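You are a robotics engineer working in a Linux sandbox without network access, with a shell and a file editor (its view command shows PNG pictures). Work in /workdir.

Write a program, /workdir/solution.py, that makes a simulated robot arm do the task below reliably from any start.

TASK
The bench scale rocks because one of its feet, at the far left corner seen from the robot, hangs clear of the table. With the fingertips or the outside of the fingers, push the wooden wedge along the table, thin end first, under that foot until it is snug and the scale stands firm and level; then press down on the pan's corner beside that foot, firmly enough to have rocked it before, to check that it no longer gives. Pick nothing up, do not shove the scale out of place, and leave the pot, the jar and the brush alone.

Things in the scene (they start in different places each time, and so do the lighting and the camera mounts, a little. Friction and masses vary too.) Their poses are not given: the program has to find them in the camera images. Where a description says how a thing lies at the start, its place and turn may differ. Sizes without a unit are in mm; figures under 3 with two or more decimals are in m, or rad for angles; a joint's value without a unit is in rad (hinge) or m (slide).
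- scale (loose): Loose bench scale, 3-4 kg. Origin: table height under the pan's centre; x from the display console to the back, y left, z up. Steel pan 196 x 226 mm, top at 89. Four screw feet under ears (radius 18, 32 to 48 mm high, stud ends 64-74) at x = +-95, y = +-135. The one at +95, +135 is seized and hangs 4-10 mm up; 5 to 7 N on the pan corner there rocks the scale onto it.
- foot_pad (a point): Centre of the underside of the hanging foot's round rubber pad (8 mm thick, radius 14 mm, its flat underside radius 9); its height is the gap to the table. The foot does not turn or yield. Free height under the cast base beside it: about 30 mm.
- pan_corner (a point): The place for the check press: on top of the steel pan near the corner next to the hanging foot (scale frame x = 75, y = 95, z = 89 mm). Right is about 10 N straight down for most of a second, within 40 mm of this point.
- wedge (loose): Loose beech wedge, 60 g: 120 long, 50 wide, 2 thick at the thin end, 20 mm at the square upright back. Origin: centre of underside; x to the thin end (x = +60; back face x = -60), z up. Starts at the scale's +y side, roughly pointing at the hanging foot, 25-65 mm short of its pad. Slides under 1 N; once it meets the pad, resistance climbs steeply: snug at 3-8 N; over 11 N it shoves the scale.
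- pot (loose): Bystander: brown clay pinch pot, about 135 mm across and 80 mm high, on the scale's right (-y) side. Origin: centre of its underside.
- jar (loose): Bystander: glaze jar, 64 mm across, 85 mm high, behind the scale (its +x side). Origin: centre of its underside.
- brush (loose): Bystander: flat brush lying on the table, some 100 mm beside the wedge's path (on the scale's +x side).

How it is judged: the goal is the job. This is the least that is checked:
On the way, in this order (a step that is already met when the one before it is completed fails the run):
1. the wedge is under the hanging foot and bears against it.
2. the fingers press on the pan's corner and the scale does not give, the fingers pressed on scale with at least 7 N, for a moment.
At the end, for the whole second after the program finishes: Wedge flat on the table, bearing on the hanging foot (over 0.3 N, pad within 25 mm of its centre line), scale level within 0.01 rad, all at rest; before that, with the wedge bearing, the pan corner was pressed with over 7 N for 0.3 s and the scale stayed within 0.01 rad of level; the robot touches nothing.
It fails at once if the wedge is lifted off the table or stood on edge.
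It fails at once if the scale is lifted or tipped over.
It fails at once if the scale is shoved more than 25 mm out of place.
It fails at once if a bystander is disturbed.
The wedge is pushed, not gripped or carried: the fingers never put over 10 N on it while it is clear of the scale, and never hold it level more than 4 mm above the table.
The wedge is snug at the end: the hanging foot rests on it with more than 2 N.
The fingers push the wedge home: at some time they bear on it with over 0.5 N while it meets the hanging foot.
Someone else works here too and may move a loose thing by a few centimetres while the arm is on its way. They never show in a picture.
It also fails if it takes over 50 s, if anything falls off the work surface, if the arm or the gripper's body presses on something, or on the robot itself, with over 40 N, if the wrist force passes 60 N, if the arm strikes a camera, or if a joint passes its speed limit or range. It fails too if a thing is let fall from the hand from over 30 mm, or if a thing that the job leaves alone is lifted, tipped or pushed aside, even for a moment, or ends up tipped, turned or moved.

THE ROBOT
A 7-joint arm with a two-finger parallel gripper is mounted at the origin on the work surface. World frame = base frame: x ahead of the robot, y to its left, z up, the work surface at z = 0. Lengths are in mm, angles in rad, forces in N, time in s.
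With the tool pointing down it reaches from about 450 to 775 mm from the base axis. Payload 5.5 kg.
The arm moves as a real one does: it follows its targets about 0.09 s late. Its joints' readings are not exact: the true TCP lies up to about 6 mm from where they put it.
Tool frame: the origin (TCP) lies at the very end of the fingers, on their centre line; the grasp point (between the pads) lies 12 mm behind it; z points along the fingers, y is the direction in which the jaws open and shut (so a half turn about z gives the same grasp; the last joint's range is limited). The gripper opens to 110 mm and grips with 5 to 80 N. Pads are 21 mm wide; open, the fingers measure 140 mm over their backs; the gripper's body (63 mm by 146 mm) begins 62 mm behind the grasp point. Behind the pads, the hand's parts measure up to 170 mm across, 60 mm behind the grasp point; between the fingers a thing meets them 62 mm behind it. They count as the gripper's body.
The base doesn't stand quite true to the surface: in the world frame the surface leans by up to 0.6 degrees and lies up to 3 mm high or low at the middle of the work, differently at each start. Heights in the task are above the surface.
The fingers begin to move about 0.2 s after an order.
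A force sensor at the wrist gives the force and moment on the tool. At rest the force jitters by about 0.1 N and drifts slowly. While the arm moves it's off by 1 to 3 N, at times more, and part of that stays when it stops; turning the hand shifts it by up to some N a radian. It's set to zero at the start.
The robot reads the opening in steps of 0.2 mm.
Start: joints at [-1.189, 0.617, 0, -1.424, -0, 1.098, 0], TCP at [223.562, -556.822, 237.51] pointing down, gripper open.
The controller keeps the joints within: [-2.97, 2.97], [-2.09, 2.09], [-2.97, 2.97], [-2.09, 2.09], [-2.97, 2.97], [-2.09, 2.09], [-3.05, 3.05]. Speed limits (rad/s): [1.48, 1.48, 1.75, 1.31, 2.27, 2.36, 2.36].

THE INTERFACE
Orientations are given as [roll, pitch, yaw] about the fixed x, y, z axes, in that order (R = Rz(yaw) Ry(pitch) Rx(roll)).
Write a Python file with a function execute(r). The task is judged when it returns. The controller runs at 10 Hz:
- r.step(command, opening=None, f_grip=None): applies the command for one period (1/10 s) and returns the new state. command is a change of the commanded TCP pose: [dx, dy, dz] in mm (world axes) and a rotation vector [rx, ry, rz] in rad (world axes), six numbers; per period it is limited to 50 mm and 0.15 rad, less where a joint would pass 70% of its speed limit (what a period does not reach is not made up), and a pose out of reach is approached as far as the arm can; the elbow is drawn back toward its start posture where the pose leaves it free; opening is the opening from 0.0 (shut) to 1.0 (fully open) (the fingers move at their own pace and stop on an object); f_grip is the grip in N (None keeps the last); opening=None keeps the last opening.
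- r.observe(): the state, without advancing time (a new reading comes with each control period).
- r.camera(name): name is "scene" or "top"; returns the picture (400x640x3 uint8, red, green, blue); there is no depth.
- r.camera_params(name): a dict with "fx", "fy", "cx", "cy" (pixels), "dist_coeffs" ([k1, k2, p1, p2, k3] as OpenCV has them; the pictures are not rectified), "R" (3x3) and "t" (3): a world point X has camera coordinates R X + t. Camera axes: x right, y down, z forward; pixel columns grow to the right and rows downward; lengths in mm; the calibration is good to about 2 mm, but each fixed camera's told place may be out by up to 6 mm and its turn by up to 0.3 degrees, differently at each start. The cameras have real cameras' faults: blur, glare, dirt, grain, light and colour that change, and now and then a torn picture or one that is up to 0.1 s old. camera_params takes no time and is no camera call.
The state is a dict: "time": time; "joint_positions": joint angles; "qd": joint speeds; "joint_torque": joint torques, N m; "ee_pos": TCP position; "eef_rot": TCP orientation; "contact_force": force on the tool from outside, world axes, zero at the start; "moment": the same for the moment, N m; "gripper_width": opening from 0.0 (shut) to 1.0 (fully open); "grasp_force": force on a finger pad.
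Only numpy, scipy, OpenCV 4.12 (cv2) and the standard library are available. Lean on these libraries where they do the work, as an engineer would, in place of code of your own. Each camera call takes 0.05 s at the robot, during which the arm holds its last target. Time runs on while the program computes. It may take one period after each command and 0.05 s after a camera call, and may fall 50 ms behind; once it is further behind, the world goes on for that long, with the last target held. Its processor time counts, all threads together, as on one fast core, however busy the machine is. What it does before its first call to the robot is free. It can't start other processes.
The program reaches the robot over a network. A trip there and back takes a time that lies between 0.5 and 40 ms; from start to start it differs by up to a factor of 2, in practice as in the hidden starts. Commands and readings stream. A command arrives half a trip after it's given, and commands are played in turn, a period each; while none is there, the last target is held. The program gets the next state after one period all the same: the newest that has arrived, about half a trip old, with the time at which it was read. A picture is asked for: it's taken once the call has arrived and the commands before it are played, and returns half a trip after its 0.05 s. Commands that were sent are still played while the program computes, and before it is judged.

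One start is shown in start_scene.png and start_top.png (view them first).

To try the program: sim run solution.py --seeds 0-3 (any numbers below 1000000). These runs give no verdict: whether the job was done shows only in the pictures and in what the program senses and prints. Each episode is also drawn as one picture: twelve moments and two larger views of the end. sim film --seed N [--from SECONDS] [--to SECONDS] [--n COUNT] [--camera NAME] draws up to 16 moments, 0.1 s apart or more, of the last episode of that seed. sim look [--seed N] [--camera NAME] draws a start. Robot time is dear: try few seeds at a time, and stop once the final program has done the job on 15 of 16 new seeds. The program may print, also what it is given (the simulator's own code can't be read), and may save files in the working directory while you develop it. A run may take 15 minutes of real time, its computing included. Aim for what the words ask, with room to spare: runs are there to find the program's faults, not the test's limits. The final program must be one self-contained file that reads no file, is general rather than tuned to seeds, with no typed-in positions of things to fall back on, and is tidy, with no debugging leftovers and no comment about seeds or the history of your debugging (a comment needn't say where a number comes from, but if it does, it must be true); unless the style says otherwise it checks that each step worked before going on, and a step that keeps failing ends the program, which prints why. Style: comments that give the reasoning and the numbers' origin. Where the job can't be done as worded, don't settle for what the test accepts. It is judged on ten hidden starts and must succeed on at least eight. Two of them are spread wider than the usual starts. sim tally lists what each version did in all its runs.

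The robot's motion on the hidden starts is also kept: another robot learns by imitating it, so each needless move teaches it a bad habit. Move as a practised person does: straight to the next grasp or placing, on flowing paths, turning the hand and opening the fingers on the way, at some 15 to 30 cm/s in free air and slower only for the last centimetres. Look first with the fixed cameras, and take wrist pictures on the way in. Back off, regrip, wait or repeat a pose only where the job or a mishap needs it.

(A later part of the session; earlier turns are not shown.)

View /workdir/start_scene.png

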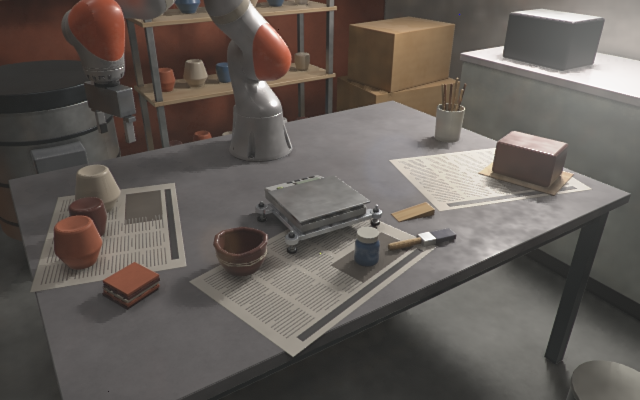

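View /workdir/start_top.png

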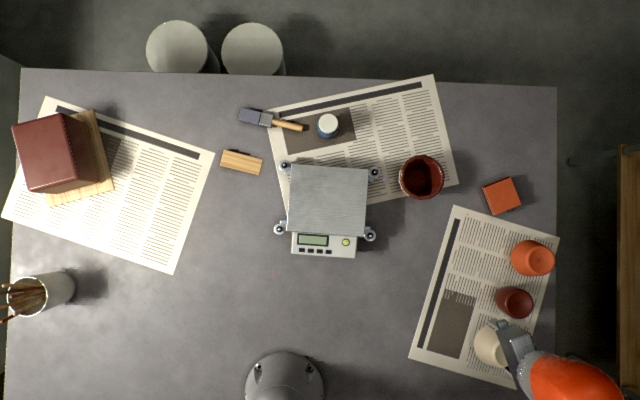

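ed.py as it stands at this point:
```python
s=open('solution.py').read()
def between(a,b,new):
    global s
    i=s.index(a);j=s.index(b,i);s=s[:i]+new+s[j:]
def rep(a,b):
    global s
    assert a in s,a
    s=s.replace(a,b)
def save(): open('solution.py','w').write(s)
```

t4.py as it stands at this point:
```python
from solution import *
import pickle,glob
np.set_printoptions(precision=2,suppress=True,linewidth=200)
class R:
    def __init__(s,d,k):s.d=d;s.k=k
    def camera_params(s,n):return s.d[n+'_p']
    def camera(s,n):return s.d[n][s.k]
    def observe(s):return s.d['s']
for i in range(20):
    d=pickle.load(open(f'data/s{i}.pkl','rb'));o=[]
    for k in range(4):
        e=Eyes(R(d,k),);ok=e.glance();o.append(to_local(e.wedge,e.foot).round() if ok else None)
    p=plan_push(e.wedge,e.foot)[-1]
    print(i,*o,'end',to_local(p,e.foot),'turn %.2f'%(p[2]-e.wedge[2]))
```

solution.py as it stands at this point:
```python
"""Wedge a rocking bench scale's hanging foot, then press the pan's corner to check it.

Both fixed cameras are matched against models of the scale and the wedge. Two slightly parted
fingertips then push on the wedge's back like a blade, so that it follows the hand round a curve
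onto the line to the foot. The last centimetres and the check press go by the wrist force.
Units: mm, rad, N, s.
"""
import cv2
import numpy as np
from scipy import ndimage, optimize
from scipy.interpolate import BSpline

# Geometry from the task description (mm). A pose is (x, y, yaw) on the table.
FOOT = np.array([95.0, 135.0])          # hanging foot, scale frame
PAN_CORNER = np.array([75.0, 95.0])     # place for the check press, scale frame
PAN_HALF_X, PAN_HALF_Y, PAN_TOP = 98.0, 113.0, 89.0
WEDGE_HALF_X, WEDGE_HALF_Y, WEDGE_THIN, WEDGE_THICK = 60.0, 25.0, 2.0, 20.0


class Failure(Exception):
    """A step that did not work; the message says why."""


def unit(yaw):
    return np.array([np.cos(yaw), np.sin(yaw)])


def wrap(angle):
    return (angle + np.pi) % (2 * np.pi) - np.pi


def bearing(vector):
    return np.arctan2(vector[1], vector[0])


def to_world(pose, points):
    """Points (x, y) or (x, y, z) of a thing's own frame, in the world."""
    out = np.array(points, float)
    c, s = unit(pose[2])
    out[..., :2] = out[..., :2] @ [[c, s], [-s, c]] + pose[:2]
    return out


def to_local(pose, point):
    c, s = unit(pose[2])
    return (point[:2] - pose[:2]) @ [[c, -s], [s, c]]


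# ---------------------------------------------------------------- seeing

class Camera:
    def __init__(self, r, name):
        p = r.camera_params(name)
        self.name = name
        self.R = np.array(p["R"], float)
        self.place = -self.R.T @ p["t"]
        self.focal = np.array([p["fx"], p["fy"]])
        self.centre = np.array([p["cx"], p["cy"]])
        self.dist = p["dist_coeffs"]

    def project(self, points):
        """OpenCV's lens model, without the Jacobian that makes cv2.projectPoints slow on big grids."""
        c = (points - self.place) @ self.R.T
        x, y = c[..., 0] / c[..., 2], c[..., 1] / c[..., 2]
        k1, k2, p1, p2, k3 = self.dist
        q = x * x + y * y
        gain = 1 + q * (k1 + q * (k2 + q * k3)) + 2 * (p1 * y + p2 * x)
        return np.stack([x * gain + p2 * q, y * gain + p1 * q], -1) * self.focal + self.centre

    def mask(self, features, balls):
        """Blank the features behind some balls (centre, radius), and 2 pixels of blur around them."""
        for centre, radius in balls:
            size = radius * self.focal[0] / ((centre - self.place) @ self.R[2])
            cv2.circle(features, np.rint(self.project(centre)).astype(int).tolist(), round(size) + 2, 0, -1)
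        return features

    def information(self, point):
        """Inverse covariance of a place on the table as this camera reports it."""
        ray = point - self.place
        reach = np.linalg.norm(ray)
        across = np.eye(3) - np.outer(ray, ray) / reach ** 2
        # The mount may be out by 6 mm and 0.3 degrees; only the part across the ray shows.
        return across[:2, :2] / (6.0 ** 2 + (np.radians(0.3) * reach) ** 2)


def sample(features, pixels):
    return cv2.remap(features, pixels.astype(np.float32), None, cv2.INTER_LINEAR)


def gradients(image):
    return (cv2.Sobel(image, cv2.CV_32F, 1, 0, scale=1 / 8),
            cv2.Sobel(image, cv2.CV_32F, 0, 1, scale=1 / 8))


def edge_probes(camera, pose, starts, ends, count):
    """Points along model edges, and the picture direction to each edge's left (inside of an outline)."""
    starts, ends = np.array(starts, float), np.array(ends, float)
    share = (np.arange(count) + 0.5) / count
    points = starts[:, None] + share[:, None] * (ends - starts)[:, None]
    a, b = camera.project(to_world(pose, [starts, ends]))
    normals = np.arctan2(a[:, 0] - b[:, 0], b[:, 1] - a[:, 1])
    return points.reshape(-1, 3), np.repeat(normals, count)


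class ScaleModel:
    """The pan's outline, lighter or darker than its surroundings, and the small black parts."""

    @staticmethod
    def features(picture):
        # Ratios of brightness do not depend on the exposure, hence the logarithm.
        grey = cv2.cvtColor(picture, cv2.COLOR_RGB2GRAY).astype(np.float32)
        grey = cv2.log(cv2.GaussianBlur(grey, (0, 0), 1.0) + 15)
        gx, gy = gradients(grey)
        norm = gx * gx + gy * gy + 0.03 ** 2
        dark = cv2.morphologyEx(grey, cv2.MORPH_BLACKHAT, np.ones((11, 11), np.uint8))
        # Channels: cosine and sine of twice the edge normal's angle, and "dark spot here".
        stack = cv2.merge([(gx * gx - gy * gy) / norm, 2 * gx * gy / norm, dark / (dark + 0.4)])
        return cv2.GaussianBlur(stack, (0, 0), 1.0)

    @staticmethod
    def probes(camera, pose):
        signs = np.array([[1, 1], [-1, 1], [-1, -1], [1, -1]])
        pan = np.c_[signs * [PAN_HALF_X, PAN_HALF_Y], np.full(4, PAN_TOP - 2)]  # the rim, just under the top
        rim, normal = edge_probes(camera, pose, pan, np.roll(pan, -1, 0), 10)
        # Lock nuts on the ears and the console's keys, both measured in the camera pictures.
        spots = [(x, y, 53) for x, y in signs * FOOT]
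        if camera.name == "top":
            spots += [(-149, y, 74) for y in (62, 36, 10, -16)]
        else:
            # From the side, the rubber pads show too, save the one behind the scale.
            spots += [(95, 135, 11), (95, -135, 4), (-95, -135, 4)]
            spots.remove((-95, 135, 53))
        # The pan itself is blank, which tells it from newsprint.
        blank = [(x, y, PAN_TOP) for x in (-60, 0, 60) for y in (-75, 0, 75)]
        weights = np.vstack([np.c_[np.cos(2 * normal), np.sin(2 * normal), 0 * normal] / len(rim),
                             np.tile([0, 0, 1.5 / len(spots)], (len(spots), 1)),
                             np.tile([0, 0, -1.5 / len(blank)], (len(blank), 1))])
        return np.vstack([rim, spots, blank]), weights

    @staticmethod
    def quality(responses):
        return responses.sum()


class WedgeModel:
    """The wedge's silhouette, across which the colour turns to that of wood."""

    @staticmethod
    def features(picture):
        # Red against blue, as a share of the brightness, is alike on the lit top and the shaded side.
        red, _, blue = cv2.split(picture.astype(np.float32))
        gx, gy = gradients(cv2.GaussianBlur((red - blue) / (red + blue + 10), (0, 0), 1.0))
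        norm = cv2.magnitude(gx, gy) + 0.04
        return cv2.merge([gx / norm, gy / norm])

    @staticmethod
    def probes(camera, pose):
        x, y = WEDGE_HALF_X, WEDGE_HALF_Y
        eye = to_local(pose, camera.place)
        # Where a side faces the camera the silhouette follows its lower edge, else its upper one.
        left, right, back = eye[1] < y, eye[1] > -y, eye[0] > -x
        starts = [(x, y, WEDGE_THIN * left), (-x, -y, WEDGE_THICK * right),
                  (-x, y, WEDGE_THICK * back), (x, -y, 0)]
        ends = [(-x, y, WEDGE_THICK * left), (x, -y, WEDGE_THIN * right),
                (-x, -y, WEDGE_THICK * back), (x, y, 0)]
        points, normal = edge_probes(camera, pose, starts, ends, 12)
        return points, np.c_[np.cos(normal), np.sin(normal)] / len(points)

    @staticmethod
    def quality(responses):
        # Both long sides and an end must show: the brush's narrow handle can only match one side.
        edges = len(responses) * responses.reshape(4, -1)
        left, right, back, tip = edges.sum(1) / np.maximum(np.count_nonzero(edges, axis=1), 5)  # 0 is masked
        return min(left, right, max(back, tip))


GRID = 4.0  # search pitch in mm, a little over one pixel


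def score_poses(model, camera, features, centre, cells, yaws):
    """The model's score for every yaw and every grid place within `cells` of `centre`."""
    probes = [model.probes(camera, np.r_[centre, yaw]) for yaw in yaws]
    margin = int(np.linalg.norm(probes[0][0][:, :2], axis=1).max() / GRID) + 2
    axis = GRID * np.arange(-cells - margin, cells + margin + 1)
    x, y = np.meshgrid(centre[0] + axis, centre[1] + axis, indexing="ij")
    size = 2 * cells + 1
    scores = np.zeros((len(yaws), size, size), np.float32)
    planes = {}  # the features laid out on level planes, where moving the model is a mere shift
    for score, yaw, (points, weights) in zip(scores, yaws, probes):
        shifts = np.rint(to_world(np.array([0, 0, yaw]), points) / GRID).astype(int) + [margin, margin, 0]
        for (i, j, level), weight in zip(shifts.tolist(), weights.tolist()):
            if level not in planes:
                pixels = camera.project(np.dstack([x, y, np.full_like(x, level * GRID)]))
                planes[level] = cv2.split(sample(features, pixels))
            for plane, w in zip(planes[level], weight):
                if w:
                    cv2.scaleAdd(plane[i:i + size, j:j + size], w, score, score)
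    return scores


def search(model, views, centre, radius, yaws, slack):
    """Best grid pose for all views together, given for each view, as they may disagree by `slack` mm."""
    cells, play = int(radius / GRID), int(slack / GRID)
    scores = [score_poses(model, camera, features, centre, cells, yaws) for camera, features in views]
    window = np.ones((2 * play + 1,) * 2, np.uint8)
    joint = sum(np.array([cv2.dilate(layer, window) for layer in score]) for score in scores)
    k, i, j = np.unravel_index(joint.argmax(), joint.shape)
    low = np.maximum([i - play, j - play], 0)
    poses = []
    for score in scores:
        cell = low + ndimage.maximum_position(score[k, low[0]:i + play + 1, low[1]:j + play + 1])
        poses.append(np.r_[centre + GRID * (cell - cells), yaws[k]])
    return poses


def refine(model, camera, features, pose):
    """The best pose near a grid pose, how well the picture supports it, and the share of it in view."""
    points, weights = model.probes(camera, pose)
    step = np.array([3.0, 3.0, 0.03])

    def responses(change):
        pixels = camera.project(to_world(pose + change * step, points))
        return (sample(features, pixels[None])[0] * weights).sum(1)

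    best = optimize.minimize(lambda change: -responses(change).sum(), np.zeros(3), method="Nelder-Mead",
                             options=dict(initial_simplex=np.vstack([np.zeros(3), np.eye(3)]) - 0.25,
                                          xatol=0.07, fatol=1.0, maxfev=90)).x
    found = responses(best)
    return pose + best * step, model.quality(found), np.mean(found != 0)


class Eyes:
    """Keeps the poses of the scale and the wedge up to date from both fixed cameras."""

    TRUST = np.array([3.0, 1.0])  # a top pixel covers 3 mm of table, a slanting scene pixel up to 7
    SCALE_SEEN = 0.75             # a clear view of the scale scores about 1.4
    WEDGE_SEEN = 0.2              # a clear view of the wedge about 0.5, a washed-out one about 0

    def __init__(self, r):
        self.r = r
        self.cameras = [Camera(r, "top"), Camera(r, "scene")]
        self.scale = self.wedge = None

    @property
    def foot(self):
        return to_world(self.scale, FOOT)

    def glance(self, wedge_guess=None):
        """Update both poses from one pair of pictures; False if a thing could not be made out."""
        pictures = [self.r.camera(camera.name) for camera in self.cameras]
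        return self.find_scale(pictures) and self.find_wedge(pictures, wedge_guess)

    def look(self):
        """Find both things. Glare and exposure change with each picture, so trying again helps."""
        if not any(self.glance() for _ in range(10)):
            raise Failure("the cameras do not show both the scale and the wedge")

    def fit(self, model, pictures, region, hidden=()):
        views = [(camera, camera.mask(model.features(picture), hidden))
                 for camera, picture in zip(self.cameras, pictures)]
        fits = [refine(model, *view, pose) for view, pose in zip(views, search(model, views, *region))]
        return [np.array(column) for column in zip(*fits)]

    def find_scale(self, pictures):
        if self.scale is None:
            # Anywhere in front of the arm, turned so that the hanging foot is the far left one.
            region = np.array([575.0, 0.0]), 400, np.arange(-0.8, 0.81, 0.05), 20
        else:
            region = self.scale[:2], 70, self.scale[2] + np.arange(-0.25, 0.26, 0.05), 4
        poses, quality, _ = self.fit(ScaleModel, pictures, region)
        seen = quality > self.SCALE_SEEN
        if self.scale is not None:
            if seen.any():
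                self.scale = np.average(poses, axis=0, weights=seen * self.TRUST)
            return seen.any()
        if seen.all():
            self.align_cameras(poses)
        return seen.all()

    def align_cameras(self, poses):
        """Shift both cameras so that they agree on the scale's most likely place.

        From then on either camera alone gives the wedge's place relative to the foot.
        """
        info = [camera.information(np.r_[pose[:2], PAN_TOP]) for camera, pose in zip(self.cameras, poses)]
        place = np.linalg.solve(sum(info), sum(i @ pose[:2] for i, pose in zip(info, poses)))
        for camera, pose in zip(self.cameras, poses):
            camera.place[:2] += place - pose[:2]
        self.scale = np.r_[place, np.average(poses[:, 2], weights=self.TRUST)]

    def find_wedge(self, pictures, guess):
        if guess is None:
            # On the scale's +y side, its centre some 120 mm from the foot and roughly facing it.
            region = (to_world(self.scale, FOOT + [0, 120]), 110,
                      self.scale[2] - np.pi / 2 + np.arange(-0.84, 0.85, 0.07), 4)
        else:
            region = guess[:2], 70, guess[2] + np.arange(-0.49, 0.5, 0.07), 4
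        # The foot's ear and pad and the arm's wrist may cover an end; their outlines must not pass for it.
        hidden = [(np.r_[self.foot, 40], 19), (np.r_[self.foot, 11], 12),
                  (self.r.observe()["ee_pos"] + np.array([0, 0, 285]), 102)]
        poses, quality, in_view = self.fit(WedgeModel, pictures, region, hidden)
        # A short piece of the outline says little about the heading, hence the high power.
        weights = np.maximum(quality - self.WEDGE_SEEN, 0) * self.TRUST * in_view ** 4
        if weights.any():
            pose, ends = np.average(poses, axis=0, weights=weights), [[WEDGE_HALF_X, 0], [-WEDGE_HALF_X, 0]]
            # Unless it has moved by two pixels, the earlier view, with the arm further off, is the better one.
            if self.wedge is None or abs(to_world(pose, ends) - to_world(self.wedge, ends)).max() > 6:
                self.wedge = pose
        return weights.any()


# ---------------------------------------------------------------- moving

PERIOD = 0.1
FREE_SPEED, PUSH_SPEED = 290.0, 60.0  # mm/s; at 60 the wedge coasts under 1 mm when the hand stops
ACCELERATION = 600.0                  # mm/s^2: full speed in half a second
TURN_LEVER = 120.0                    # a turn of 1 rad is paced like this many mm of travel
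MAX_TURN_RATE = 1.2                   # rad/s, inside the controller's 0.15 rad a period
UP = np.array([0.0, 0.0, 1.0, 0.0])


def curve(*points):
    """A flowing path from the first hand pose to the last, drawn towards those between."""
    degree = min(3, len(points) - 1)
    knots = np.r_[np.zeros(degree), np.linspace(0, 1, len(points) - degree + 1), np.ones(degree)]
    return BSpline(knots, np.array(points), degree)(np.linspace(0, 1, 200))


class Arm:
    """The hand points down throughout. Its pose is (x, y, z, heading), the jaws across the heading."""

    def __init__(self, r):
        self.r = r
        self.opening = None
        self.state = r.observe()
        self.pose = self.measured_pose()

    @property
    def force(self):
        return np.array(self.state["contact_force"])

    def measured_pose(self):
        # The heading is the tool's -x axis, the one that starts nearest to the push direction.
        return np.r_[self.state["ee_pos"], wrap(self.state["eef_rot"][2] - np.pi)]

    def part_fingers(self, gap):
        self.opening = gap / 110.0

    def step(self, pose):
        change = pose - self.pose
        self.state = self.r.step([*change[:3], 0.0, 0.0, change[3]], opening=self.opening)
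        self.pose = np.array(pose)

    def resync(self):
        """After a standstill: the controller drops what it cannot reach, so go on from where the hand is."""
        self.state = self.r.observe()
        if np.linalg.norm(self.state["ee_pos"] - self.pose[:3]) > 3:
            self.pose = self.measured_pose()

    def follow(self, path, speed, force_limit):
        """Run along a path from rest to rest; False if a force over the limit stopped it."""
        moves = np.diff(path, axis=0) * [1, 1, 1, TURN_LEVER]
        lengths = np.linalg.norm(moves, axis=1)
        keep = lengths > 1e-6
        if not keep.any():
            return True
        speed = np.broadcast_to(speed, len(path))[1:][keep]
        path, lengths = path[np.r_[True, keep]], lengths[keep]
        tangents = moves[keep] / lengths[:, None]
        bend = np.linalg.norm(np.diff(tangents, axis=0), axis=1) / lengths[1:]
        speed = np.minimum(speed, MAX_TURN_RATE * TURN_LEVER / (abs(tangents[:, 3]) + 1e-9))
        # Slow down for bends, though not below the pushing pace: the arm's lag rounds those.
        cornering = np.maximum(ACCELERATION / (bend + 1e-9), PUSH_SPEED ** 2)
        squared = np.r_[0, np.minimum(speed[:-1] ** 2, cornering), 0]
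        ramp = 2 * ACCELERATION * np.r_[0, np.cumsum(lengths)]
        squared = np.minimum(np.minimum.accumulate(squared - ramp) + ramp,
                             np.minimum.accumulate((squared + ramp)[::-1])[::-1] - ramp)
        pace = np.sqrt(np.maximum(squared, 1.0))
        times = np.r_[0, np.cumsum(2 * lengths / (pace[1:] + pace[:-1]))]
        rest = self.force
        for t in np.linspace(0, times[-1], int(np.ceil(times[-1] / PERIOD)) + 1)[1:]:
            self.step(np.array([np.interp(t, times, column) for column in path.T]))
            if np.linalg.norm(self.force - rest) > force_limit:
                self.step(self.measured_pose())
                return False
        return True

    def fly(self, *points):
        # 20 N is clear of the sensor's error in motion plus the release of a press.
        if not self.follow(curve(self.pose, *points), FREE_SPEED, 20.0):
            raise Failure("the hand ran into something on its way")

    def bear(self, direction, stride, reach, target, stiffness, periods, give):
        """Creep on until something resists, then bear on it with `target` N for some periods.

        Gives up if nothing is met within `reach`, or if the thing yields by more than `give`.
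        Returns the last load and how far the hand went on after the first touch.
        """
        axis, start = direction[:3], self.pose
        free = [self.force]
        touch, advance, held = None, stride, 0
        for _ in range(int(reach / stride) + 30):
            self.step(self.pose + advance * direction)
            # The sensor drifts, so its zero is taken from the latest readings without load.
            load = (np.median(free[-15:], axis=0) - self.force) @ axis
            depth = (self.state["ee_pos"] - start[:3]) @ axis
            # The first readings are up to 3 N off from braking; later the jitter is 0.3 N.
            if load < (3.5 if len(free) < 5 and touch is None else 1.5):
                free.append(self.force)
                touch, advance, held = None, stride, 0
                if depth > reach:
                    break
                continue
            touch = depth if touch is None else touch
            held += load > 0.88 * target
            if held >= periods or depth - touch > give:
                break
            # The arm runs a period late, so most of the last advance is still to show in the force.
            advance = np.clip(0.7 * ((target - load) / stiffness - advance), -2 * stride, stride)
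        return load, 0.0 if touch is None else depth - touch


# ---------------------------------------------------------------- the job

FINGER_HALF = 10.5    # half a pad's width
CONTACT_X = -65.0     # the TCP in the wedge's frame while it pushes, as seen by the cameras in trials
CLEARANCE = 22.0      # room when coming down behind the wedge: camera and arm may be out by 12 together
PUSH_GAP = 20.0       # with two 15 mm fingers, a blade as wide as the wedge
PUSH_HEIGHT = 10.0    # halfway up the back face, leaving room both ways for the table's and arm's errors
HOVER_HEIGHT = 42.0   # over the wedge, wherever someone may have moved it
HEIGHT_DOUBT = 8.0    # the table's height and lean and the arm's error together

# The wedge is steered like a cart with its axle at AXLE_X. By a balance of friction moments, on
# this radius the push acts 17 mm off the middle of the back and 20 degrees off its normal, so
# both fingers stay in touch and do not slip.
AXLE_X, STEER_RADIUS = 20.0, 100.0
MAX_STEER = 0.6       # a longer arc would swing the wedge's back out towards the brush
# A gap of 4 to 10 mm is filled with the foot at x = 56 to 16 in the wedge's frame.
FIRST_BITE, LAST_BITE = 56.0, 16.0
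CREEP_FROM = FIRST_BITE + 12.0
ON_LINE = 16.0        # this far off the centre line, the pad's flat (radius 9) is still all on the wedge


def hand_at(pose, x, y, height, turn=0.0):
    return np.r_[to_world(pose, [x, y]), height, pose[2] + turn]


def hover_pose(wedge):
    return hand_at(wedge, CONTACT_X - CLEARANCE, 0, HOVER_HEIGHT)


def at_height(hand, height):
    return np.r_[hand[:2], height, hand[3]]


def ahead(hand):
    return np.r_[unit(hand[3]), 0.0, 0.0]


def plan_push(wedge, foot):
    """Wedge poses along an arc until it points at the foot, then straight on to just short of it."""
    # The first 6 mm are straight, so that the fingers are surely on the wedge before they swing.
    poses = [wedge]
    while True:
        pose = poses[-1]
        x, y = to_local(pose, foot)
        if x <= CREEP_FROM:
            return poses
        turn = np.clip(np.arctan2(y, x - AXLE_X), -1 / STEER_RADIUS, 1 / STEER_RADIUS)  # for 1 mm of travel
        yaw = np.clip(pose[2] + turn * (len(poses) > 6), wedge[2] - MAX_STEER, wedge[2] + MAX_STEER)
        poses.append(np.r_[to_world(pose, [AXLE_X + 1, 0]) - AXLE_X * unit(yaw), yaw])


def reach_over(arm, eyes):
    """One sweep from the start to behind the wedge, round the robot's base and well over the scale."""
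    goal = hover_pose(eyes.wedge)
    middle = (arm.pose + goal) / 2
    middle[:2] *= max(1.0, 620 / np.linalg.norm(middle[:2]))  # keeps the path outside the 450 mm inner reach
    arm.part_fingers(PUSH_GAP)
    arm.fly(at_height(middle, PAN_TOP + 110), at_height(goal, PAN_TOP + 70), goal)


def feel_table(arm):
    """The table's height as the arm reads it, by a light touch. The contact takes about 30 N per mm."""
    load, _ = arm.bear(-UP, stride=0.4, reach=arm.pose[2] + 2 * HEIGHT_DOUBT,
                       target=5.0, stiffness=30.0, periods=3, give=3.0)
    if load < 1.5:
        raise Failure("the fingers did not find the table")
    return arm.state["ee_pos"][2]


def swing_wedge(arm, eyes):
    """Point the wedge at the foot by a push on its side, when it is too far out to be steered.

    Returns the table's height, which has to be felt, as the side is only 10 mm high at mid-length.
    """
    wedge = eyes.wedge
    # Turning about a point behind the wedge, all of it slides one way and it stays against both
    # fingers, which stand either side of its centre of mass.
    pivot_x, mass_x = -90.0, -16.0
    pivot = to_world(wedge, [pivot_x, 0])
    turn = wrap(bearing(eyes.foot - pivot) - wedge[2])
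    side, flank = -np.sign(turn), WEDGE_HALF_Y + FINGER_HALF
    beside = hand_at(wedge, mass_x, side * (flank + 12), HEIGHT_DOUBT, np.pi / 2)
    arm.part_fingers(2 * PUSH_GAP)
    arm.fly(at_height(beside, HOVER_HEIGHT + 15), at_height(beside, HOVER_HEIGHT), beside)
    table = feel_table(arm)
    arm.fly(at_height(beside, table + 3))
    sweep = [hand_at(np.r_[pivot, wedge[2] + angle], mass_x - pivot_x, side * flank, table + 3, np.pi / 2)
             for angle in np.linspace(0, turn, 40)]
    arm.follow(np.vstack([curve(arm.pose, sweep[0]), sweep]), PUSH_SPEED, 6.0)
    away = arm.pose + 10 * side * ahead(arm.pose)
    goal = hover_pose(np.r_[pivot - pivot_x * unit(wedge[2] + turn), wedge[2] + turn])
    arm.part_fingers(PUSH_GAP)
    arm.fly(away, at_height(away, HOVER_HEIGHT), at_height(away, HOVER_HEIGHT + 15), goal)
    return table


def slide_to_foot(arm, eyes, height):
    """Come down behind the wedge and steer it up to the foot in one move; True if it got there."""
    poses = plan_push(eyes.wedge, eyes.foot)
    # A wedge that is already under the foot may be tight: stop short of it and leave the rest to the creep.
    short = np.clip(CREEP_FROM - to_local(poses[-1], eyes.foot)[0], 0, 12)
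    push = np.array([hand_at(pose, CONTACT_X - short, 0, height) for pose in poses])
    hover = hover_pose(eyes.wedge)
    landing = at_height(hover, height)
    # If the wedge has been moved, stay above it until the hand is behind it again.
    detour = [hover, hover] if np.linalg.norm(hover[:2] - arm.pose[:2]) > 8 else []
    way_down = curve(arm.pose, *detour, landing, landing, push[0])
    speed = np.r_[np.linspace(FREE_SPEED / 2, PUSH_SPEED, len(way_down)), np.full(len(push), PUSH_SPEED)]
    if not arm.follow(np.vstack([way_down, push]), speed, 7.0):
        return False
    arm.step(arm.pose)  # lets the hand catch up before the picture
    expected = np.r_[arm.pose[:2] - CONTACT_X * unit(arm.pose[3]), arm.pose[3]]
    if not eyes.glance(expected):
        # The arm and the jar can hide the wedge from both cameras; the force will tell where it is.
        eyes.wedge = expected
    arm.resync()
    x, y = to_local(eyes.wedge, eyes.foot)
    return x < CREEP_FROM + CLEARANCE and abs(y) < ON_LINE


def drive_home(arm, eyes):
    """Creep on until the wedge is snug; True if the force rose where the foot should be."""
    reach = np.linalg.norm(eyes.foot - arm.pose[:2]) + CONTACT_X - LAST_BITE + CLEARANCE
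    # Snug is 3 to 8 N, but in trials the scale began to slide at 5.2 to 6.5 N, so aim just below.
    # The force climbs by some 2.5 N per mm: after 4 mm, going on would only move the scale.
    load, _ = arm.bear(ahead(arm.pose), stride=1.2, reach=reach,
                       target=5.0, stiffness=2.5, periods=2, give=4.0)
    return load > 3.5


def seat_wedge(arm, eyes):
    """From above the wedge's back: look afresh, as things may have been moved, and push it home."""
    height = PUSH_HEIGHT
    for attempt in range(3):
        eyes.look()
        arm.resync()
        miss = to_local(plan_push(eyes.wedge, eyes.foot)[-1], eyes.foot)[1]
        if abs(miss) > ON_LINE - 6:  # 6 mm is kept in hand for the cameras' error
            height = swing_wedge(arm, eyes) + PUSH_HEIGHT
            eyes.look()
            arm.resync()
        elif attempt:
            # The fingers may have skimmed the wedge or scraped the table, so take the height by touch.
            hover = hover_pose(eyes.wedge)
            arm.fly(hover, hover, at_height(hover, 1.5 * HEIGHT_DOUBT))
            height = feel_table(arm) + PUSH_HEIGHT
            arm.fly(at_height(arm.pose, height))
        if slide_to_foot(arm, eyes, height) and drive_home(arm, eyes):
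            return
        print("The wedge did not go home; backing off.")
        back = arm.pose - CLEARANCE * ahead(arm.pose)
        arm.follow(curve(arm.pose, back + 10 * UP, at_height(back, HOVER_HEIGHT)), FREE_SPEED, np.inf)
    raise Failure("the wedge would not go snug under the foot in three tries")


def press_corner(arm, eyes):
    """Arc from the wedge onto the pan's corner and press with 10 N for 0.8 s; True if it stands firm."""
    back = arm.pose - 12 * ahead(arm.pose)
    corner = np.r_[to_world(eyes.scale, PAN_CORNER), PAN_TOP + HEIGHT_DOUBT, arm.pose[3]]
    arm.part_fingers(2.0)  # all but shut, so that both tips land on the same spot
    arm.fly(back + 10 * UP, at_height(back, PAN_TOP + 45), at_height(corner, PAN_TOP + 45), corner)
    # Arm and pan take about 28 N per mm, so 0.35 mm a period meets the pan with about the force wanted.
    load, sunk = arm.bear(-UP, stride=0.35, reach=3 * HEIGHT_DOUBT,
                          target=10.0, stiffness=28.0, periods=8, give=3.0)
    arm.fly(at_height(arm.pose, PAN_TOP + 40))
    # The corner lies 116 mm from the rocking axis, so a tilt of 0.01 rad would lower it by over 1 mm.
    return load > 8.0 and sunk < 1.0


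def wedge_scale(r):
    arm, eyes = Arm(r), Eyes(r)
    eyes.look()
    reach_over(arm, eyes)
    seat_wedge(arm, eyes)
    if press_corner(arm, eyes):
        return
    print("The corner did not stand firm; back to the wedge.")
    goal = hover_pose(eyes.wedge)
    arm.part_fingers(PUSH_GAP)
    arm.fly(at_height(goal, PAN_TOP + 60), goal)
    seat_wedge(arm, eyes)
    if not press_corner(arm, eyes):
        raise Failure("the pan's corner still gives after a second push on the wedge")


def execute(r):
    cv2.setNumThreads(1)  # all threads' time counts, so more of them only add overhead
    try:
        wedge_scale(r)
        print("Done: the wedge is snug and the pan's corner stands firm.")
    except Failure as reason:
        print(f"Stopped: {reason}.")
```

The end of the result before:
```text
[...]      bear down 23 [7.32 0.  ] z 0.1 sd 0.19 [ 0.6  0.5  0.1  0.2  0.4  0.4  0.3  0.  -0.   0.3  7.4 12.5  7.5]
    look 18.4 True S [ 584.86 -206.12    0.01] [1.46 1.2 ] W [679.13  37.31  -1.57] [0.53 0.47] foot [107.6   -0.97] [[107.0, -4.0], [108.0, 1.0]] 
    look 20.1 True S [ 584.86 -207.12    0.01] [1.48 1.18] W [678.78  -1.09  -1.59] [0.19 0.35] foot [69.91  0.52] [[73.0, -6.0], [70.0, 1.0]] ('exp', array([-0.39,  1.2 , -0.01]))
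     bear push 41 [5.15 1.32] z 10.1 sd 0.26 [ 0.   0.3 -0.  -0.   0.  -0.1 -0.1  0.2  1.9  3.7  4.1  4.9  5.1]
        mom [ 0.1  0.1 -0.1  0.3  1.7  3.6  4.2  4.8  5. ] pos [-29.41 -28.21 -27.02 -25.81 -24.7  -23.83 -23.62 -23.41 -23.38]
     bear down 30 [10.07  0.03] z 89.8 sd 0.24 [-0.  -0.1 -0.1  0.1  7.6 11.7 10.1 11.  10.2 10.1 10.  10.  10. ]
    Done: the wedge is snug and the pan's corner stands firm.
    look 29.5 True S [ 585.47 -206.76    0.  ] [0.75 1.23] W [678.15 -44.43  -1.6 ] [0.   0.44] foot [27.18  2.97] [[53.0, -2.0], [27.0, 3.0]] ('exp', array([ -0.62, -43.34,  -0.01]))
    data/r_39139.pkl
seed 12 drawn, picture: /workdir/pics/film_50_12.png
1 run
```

```bash
cd /workdir; python3 - <<'E'
from ed import *
between("PUSH_HEIGHT = ","HOVER_HEIGHT =","PUSH_HEIGHT = 11.0    # just over halfway up the back face: a miss can be retried, a blow to the table not\n")
between("    # The corner lies 116","\n\ndef wedge_scale",'''    print(f"Pressed the corner with {load:.1f} N; it sank {sunk:.2f} mm.")
    # The corner lies 116 mm from the rocking axis, so 0.5 mm is under half the 0.01 rad allowed.
    return load > 8.0 and sunk < 0.5


def confirm(eyes, scale_before):
    """A last look: the foot is over the wedge and the scale is where it was."""
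    guess = np.r_[eyes.foot - (FIRST_BITE + LAST_BITE) / 2 * unit(eyes.wedge[2]), eyes.wedge[2]]
    if not eyes.glance(guess):
        print("The wedge is hidden from the cameras; it was checked by touch only.")
        return
    x, y = to_local(eyes.wedge, eyes.foot)
    shift = np.linalg.norm(eyes.scale[:2] - scale_before[:2])
    print(f"The foot is {WEDGE_HALF_X - x:.0f} mm up the wedge, {abs(y):.0f} mm off its centre line; "
          f"the scale has moved {shift:.0f} mm.")
    if x > CREEP_FROM or abs(y) > WEDGE_HALF_Y or shift > 25:
        raise Failure("the wedge or the scale is not where it should be")
''')
rep("    return load > 3.5\n",'    print(f"Pushed the wedge with {load:.1f} N.")\n    return load > 3.5\n')
between("    if press_corner(arm, eyes):","\n\ndef execute",'''    if not press_corner(arm, eyes):
        print("The corner did not stand firm; back to the wedge.")
        goal = hover_pose(eyes.wedge)
        arm.part_fingers(PUSH_GAP)
        arm.fly(at_height(goal, PAN_TOP + 60), goal)
        eyes.look()
        seat_wedge(arm, eyes)
        if not press_corner(arm, eyes):
            raise Failure("the pan's corner still gives after a second push on the wedge")
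    confirm(eyes, scale_before)
''')
rep("    reach_over(arm, eyes)\n    seat_wedge","    reach_over(arm, eyes)\n    eyes.look()  # someone may have moved things meanwhile\n    scale_before = eyes.scale\n    seat_wedge")
rep('''look afresh, as things may have been moved, and push it home."""''','''line it up if need be and push it home."""''')
rep("    for attempt in range(3):\n        eyes.look()\n","    for attempt in range(3):\n")
rep("FREE_SPEED, np.inf)\n","FREE_SPEED, np.inf)\n        eyes.look()\n")
rep("meets the pan with about the force wanted.","keeps the first touch under 20 N.")
rep("# Arm and pan take about 28 N per mm,","# Arm and pan take about 30 N per mm,")
rep("stiffness=28.0","stiffness=30.0")
rep("# Lock nuts on the ears","# Black lock nuts on the ears")
save()
E
mk(){ (cat solution.py; cat) > $1; }
mk f_high.py <<'E'
_s=slide_to_foot;N=[0]
def slide_to_foot(a,e,h):
    N[0]+=1
    return _s(a,e,27 if N[0]==1 else h)
E
python3 t4.py | head -1; sim run f_high.py --seeds 9; sed -n '225,700p' solution.py; awk 'length>112' solution.py
```

```text
0 [138. -23.] [138. -24.] [140. -21.] [138. -25.] end [67.14 -0.  ] turn -0.25
seed 9: ran (25.51 s, 0.09 s of it while the program computed)
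  peaks (forces smoothed over 0.04 s; joint_speed as a share of its limit): {'wrist_N': 14.81, 'joint_speed': 0.44}
  printed:
    The wedge did not go home; backing off.
    Pushed the wedge with 4.9 N.
    Pressed the corner with 10.2 N; it sank 0.02 mm.
    The foot is 19 mm up the wedge, 1 mm off its centre line; the scale has moved 2 mm.
    Done: the wedge is snug and the pan's corner stands firm.
seed 9 drawn, picture: /workdir/pics/film_51_9.png
1 run
    best = optimize.minimize(lambda change: -responses(change).sum(), np.zeros(3), method="Nelder-Mead",
                             options=dict(initial_simplex=np.vstack([np.zeros(3), np.eye(3)]) - 0.25,
                                          xatol=0.07, fatol=1.0, maxfev=90)).x
    found = responses(best)
    return pose + best * step, model.quality(found), np.mean(found != 0)


class Eyes:
    """Keeps the poses of the scale and the wedge up to date from both fixed cameras."""

    TRUST = np.array([3.0, 1.0])  # a top pixel covers 3 mm of table, a slanting scene pixel up to 7
    SCALE_SEEN = 0.75             # a clear view of the scale scores about 1.4
    WEDGE_SEEN = 0.2              # a clear view of the wedge about 0.5, a washed-out one about 0

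    def __init__(self, r):
        self.r = r
        self.cameras = [Camera(r, "top"), Camera(r, "scene")]
        self.scale = self.wedge = None

    @property
    def foot(self):
        return to_world(self.scale, FOOT)

    def glance(self, wedge_guess=None):
        """Update both poses from one pair of pictures; False if a thing could not be made out."""
        pictures = [self.r.camera(camera.name) for camera in self.cameras]
        return self.find_scale(pictures) and self.find_wedge(pictures, wedge_guess)

    def look(self):
        """Find both things. Glare and exposure change with each picture, so trying again helps."""
        if not any(self.glance() for _ in range(10)):
            raise Failure("the cameras do not show both the scale and the wedge")

    def fit(self, model, pictures, region, hidden=()):
        views = [(camera, camera.mask(model.features(picture), hidden))
                 for camera, picture in zip(self.cameras, pictures)]
        fits = [refine(model, *view, pose) for view, pose in zip(views, search(model, views, *region))]
        return [np.array(column) for column in zip(*fits)]

    def find_scale(self, pictures):
        if self.scale is None:
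            # Anywhere in front of the arm, turned so that the hanging foot is the far left one.
            region = np.array([575.0, 0.0]), 400, np.arange(-0.8, 0.81, 0.05), 20
        else:
            region = self.scale[:2], 70, self.scale[2] + np.arange(-0.25, 0.26, 0.05), 4
        poses, quality, _ = self.fit(ScaleModel, pictures, region)
        seen = quality > self.SCALE_SEEN
        if self.scale is not None:
            if seen.any():
                self.scale = np.average(poses, axis=0, weights=seen * self.TRUST)
            return seen.any()
        if seen.all():
            self.align_cameras(poses)
        return seen.all()

    def align_cameras(self, poses):
        """Shift both cameras so that they agree on the scale's most likely place.

        From then on either camera alone gives the wedge's place relative to the foot.
        """
        info = [camera.information(np.r_[pose[:2], PAN_TOP]) for camera, pose in zip(self.cameras, poses)]
        place = np.linalg.solve(sum(info), sum(i @ pose[:2] for i, pose in zip(info, poses)))
        for camera, pose in zip(self.cameras, poses):
            camera.place[:2] += place - pose[:2]
        self.scale = np.r_[place, np.average(poses[:, 2], weights=self.TRUST)]

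    def find_wedge(self, pictures, guess):
        if guess is None:
            # On the scale's +y side, its centre some 120 mm from the foot and roughly facing it.
            region = (to_world(self.scale, FOOT + [0, 120]), 110,
                      self.scale[2] - np.pi / 2 + np.arange(-0.84, 0.85, 0.07), 4)
        else:
            region = guess[:2], 70, guess[2] + np.arange(-0.49, 0.5, 0.07), 4
        # The foot's ear and pad and the arm's wrist may cover an end; their outlines must not pass for it.
        hidden = [(np.r_[self.foot, 40], 19), (np.r_[self.foot, 11], 12),
                  (self.r.observe()["ee_pos"] + np.array([0, 0, 285]), 102)]
        poses, quality, in_view = self.fit(WedgeModel, pictures, region, hidden)
        # A short piece of the outline says little about the heading, hence the high power.
        weights = np.maximum(quality - self.WEDGE_SEEN, 0) * self.TRUST * in_view ** 4
        if weights.any():
            pose, ends = np.average(poses, axis=0, weights=weights), [[WEDGE_HALF_X, 0], [-WEDGE_HALF_X, 0]]
            # Unless it has moved by two pixels, the earlier view, with the arm further off, is the better one.
            if self.wedge is None or abs(to_world(pose, ends) - to_world(self.wedge, ends)).max() > 6:
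                self.wedge = pose
        return weights.any()


# ---------------------------------------------------------------- moving

PERIOD = 0.1
FREE_SPEED, PUSH_SPEED = 290.0, 60.0  # mm/s; at 60 the wedge coasts under 1 mm when the hand stops
ACCELERATION = 600.0                  # mm/s^2: full speed in half a second
TURN_LEVER = 120.0                    # a turn of 1 rad is paced like this many mm of travel
MAX_TURN_RATE = 1.2                   # rad/s, inside the controller's 0.15 rad a period
UP = np.array([0.0, 0.0, 1.0, 0.0])


def curve(*points):
    """A flowing path from the first hand pose to the last, drawn towards those between."""
    degree = min(3, len(points) - 1)
    knots = np.r_[np.zeros(degree), np.linspace(0, 1, len(points) - degree + 1), np.ones(degree)]
    return BSpline(knots, np.array(points), degree)(np.linspace(0, 1, 200))


class Arm:
    """The hand points down throughout. Its pose is (x, y, z, heading), the jaws across the heading."""

    def __init__(self, r):
        self.r = r
        self.opening = None
        self.state = r.observe()
        self.pose = self.measured_pose()

    @property
    def force(self):
        return np.array(self.state["contact_force"])

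    def measured_pose(self):
        # The heading is the tool's -x axis, the one that starts nearest to the push direction.
        return np.r_[self.state["ee_pos"], wrap(self.state["eef_rot"][2] - np.pi)]

    def part_fingers(self, gap):
        self.opening = gap / 110.0

    def step(self, pose):
        change = pose - self.pose
        self.state = self.r.step([*change[:3], 0.0, 0.0, change[3]], opening=self.opening)
        self.pose = np.array(pose)

    def resync(self):
        """After a standstill: the controller drops what it cannot reach, so go on from where the hand is."""
        self.state = self.r.observe()
        if np.linalg.norm(self.state["ee_pos"] - self.pose[:3]) > 3:
            self.pose = self.measured_pose()

    def follow(self, path, speed, force_limit):
        """Run along a path from rest to rest; False if a force over the limit stopped it."""
        moves = np.diff(path, axis=0) * [1, 1, 1, TURN_LEVER]
        lengths = np.linalg.norm(moves, axis=1)
        keep = lengths > 1e-6
        if not keep.any():
            return True
        speed = np.broadcast_to(speed, len(path))[1:][keep]
        path, lengths = path[np.r_[True, keep]], lengths[keep]
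        tangents = moves[keep] / lengths[:, None]
        bend = np.linalg.norm(np.diff(tangents, axis=0), axis=1) / lengths[1:]
        speed = np.minimum(speed, MAX_TURN_RATE * TURN_LEVER / (abs(tangents[:, 3]) + 1e-9))
        # Slow down for bends, though not below the pushing pace: the arm's lag rounds those.
        cornering = np.maximum(ACCELERATION / (bend + 1e-9), PUSH_SPEED ** 2)
        squared = np.r_[0, np.minimum(speed[:-1] ** 2, cornering), 0]
        ramp = 2 * ACCELERATION * np.r_[0, np.cumsum(lengths)]
        squared = np.minimum(np.minimum.accumulate(squared - ramp) + ramp,
                             np.minimum.accumulate((squared + ramp)[::-1])[::-1] - ramp)
        pace = np.sqrt(np.maximum(squared, 1.0))
        times = np.r_[0, np.cumsum(2 * lengths / (pace[1:] + pace[:-1]))]
        rest = self.force
        for t in np.linspace(0, times[-1], int(np.ceil(times[-1] / PERIOD)) + 1)[1:]:
            self.step(np.array([np.interp(t, times, column) for column in path.T]))
            if np.linalg.norm(self.force - rest) > force_limit:
                self.step(self.measured_pose())
                return False
        return True

    def fly(self, *points):
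        # 20 N is clear of the sensor's error in motion plus the release of a press.
        if not self.follow(curve(self.pose, *points), FREE_SPEED, 20.0):
            raise Failure("the hand ran into something on its way")

    def bear(self, direction, stride, reach, target, stiffness, periods, give):
        """Creep on until something resists, then bear on it with `target` N for some periods.

        Gives up if nothing is met within `reach`, or if the thing yields by more than `give`.
        Returns the last load and how far the hand went on after the first touch.
        """
        axis, start = direction[:3], self.pose
        free = [self.force]
        touch, advance, held = None, stride, 0
        for _ in range(int(reach / stride) + 30):
            self.step(self.pose + advance * direction)
            # The sensor drifts, so its zero is taken from the latest readings without load.
            load = (np.median(free[-15:], axis=0) - self.force) @ axis
            depth = (self.state["ee_pos"] - start[:3]) @ axis
            # The first readings are up to 3 N off from braking; later the jitter is 0.3 N.
            if load < (3.5 if len(free) < 5 and touch is None else 1.5):
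                free.append(self.force)
                touch, advance, held = None, stride, 0
                if depth > reach:
                    break
                continue
            touch = depth if touch is None else touch
            held += load > 0.88 * target
            if held >= periods or depth - touch > give:
                break
            # The arm runs a period late, so most of the last advance is still to show in the force.
            advance = np.clip(0.7 * ((target - load) / stiffness - advance), -2 * stride, stride)
        return load, 0.0 if touch is None else depth - touch


# ---------------------------------------------------------------- the job

FINGER_HALF = 10.5    # half a pad's width
CONTACT_X = -65.0     # the TCP in the wedge's frame while it pushes, as seen by the cameras in trials
CLEARANCE = 22.0      # room when coming down behind the wedge: camera and arm may be out by 12 together
PUSH_GAP = 20.0       # with two 15 mm fingers, a blade as wide as the wedge
PUSH_HEIGHT = 11.0    # just over halfway up the back face: a miss can be retried, a blow to the table not
HOVER_HEIGHT = 42.0   # over the wedge, wherever someone may have moved it
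HEIGHT_DOUBT = 8.0    # the table's height and lean and the arm's error together

# The wedge is steered like a cart with its axle at AXLE_X. By a balance of friction moments, on
# this radius the push acts 17 mm off the middle of the back and 20 degrees off its normal, so
# both fingers stay in touch and do not slip.
AXLE_X, STEER_RADIUS = 20.0, 100.0
MAX_STEER = 0.6       # a longer arc would swing the wedge's back out towards the brush
# A gap of 4 to 10 mm is filled with the foot at x = 56 to 16 in the wedge's frame.
FIRST_BITE, LAST_BITE = 56.0, 16.0
CREEP_FROM = FIRST_BITE + 12.0
ON_LINE = 16.0        # this far off the centre line, the pad's flat (radius 9) is still all on the wedge


def hand_at(pose, x, y, height, turn=0.0):
    return np.r_[to_world(pose, [x, y]), height, pose[2] + turn]


def hover_pose(wedge):
    return hand_at(wedge, CONTACT_X - CLEARANCE, 0, HOVER_HEIGHT)


def at_height(hand, height):
    return np.r_[hand[:2], height, hand[3]]


def ahead(hand):
    return np.r_[unit(hand[3]), 0.0, 0.0]


def plan_push(wedge, foot):
    """Wedge poses along an arc until it points at the foot, then straight on to just short of it."""
    # The first 6 mm are straight, so that the fingers are surely on the wedge before they swing.
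    poses = [wedge]
    while True:
        pose = poses[-1]
        x, y = to_local(pose, foot)
        if x <= CREEP_FROM:
            return poses
        turn = np.clip(np.arctan2(y, x - AXLE_X), -1 / STEER_RADIUS, 1 / STEER_RADIUS)  # for 1 mm of travel
        yaw = np.clip(pose[2] + turn * (len(poses) > 6), wedge[2] - MAX_STEER, wedge[2] + MAX_STEER)
        poses.append(np.r_[to_world(pose, [AXLE_X + 1, 0]) - AXLE_X * unit(yaw), yaw])


def reach_over(arm, eyes):
    """One sweep from the start to behind the wedge, round the robot's base and well over the scale."""
    goal = hover_pose(eyes.wedge)
    middle = (arm.pose + goal) / 2
    middle[:2] *= max(1.0, 620 / np.linalg.norm(middle[:2]))  # keeps the path outside the 450 mm inner reach
    arm.part_fingers(PUSH_GAP)
    arm.fly(at_height(middle, PAN_TOP + 110), at_height(goal, PAN_TOP + 70), goal)


def feel_table(arm):
    """The table's height as the arm reads it, by a light touch. The contact takes about 30 N per mm."""
    load, _ = arm.bear(-UP, stride=0.4, reach=arm.pose[2] + 2 * HEIGHT_DOUBT,
                       target=5.0, stiffness=30.0, periods=3, give=3.0)
    if load < 1.5:
        raise Failure("the fingers did not find the table")
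    return arm.state["ee_pos"][2]


def swing_wedge(arm, eyes):
    """Point the wedge at the foot by a push on its side, when it is too far out to be steered.

    Returns the table's height, which has to be felt, as the side is only 10 mm high at mid-length.
    """
    wedge = eyes.wedge
    # Turning about a point behind the wedge, all of it slides one way and it stays against both
    # fingers, which stand either side of its centre of mass.
    pivot_x, mass_x = -90.0, -16.0
    pivot = to_world(wedge, [pivot_x, 0])
    turn = wrap(bearing(eyes.foot - pivot) - wedge[2])
    side, flank = -np.sign(turn), WEDGE_HALF_Y + FINGER_HALF
    beside = hand_at(wedge, mass_x, side * (flank + 12), HEIGHT_DOUBT, np.pi / 2)
    arm.part_fingers(2 * PUSH_GAP)
    arm.fly(at_height(beside, HOVER_HEIGHT + 15), at_height(beside, HOVER_HEIGHT), beside)
    table = feel_table(arm)
    arm.fly(at_height(beside, table + 3))
    sweep = [hand_at(np.r_[pivot, wedge[2] + angle], mass_x - pivot_x, side * flank, table + 3, np.pi / 2)
             for angle in np.linspace(0, turn, 40)]
    arm.follow(np.vstack([curve(arm.pose, sweep[0]), sweep]), PUSH_SPEED, 6.0)
    away = arm.pose + 10 * side * ahead(arm.pose)
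    goal = hover_pose(np.r_[pivot - pivot_x * unit(wedge[2] + turn), wedge[2] + turn])
    arm.part_fingers(PUSH_GAP)
    arm.fly(away, at_height(away, HOVER_HEIGHT), at_height(away, HOVER_HEIGHT + 15), goal)
    return table


def slide_to_foot(arm, eyes, height):
    """Come down behind the wedge and steer it up to the foot in one move; True if it got there."""
    poses = plan_push(eyes.wedge, eyes.foot)
    # A wedge that is already under the foot may be tight: stop short of it and leave the rest to the creep.
    short = np.clip(CREEP_FROM - to_local(poses[-1], eyes.foot)[0], 0, 12)
    push = np.array([hand_at(pose, CONTACT_X - short, 0, height) for pose in poses])
    hover = hover_pose(eyes.wedge)
    landing = at_height(hover, height)
    # If the wedge has been moved, stay above it until the hand is behind it again.
    detour = [hover, hover] if np.linalg.norm(hover[:2] - arm.pose[:2]) > 8 else []
    way_down = curve(arm.pose, *detour, landing, landing, push[0])
    speed = np.r_[np.linspace(FREE_SPEED / 2, PUSH_SPEED, len(way_down)), np.full(len(push), PUSH_SPEED)]
    if not arm.follow(np.vstack([way_down, push]), speed, 7.0):
        return False
    arm.step(arm.pose)  # lets the hand catch up before the picture
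    expected = np.r_[arm.pose[:2] - CONTACT_X * unit(arm.pose[3]), arm.pose[3]]
    if not eyes.glance(expected):
        # The arm and the jar can hide the wedge from both cameras; the force will tell where it is.
        eyes.wedge = expected
    arm.resync()
    x, y = to_local(eyes.wedge, eyes.foot)
    return x < CREEP_FROM + CLEARANCE and abs(y) < ON_LINE


def drive_home(arm, eyes):
    """Creep on until the wedge is snug; True if the force rose where the foot should be."""
    reach = np.linalg.norm(eyes.foot - arm.pose[:2]) + CONTACT_X - LAST_BITE + CLEARANCE
    # Snug is 3 to 8 N, but in trials the scale began to slide at 5.2 to 6.5 N, so aim just below.
    # The force climbs by some 2.5 N per mm: after 4 mm, going on would only move the scale.
    load, _ = arm.bear(ahead(arm.pose), stride=1.2, reach=reach,
                       target=5.0, stiffness=2.5, periods=2, give=4.0)
    print(f"Pushed the wedge with {load:.1f} N.")
    return load > 3.5


def seat_wedge(arm, eyes):
    """From above the wedge's back: line it up if need be and push it home."""
    height = PUSH_HEIGHT
    for attempt in range(3):
        arm.resync()
        miss = to_local(plan_push(eyes.wedge, eyes.foot)[-1], eyes.foot)[1]
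        if abs(miss) > ON_LINE - 6:  # 6 mm is kept in hand for the cameras' error
            height = swing_wedge(arm, eyes) + PUSH_HEIGHT
            eyes.look()
            arm.resync()
        elif attempt:
            # The fingers may have skimmed the wedge or scraped the table, so take the height by touch.
            hover = hover_pose(eyes.wedge)
            arm.fly(hover, hover, at_height(hover, 1.5 * HEIGHT_DOUBT))
            height = feel_table(arm) + PUSH_HEIGHT
            arm.fly(at_height(arm.pose, height))
        if slide_to_foot(arm, eyes, height) and drive_home(arm, eyes):
            return
        print("The wedge did not go home; backing off.")
        back = arm.pose - CLEARANCE * ahead(arm.pose)
        arm.follow(curve(arm.pose, back + 10 * UP, at_height(back, HOVER_HEIGHT)), FREE_SPEED, np.inf)
        eyes.look()
    raise Failure("the wedge would not go snug under the foot in three tries")


def press_corner(arm, eyes):
    """Arc from the wedge onto the pan's corner and press with 10 N for 0.8 s; True if it stands firm."""
    back = arm.pose - 12 * ahead(arm.pose)
    corner = np.r_[to_world(eyes.scale, PAN_CORNER), PAN_TOP + HEIGHT_DOUBT, arm.pose[3]]
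    arm.part_fingers(2.0)  # all but shut, so that both tips land on the same spot
    arm.fly(back + 10 * UP, at_height(back, PAN_TOP + 45), at_height(corner, PAN_TOP + 45), corner)
    # Arm and pan take about 30 N per mm, so 0.35 mm a period keeps the first touch under 20 N.
    load, sunk = arm.bear(-UP, stride=0.35, reach=3 * HEIGHT_DOUBT,
                          target=10.0, stiffness=30.0, periods=8, give=3.0)
    arm.fly(at_height(arm.pose, PAN_TOP + 40))
    print(f"Pressed the corner with {load:.1f} N; it sank {sunk:.2f} mm.")
    # The corner lies 116 mm from the rocking axis, so 0.5 mm is under half the 0.01 rad allowed.
    return load > 8.0 and sunk < 0.5


def confirm(eyes, scale_before):
    """A last look: the foot is over the wedge and the scale is where it was."""
    guess = np.r_[eyes.foot - (FIRST_BITE + LAST_BITE) / 2 * unit(eyes.wedge[2]), eyes.wedge[2]]
    if not eyes.glance(guess):
        print("The wedge is hidden from the cameras; it was checked by touch only.")
        return
    x, y = to_local(eyes.wedge, eyes.foot)
    shift = np.linalg.norm(eyes.scale[:2] - scale_before[:2])
    print(f"The foot is {WEDGE_HALF_X - x:.0f} mm up the wedge, {abs(y):.0f} mm off its centre line; "
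          f"the scale has moved {shift:.0f} mm.")
    if x > CREEP_FROM or abs(y) > WEDGE_HALF_Y or shift > 25:
        raise Failure("the wedge or the scale is not where it should be")


def wedge_scale(r):
    arm, eyes = Arm(r), Eyes(r)
    eyes.look()
    reach_over(arm, eyes)
    eyes.look()  # someone may have moved things meanwhile
    scale_before = eyes.scale
    seat_wedge(arm, eyes)
    if not press_corner(arm, eyes):
        print("The corner did not stand firm; back to the wedge.")
        goal = hover_pose(eyes.wedge)
        arm.part_fingers(PUSH_GAP)
        arm.fly(at_height(goal, PAN_TOP + 60), goal)
        eyes.look()
        seat_wedge(arm, eyes)
        if not press_corner(arm, eyes):
            raise Failure("the pan's corner still gives after a second push on the wedge")
    confirm(eyes, scale_before)


def execute(r):
    cv2.setNumThreads(1)  # all threads' time counts, so more of them only add overhead
    try:
        wedge_scale(r)
        print("Done: the wedge is snug and the pan's corner stands firm.")
    except Failure as reason:
        print(f"Stopped: {reason}.")
```

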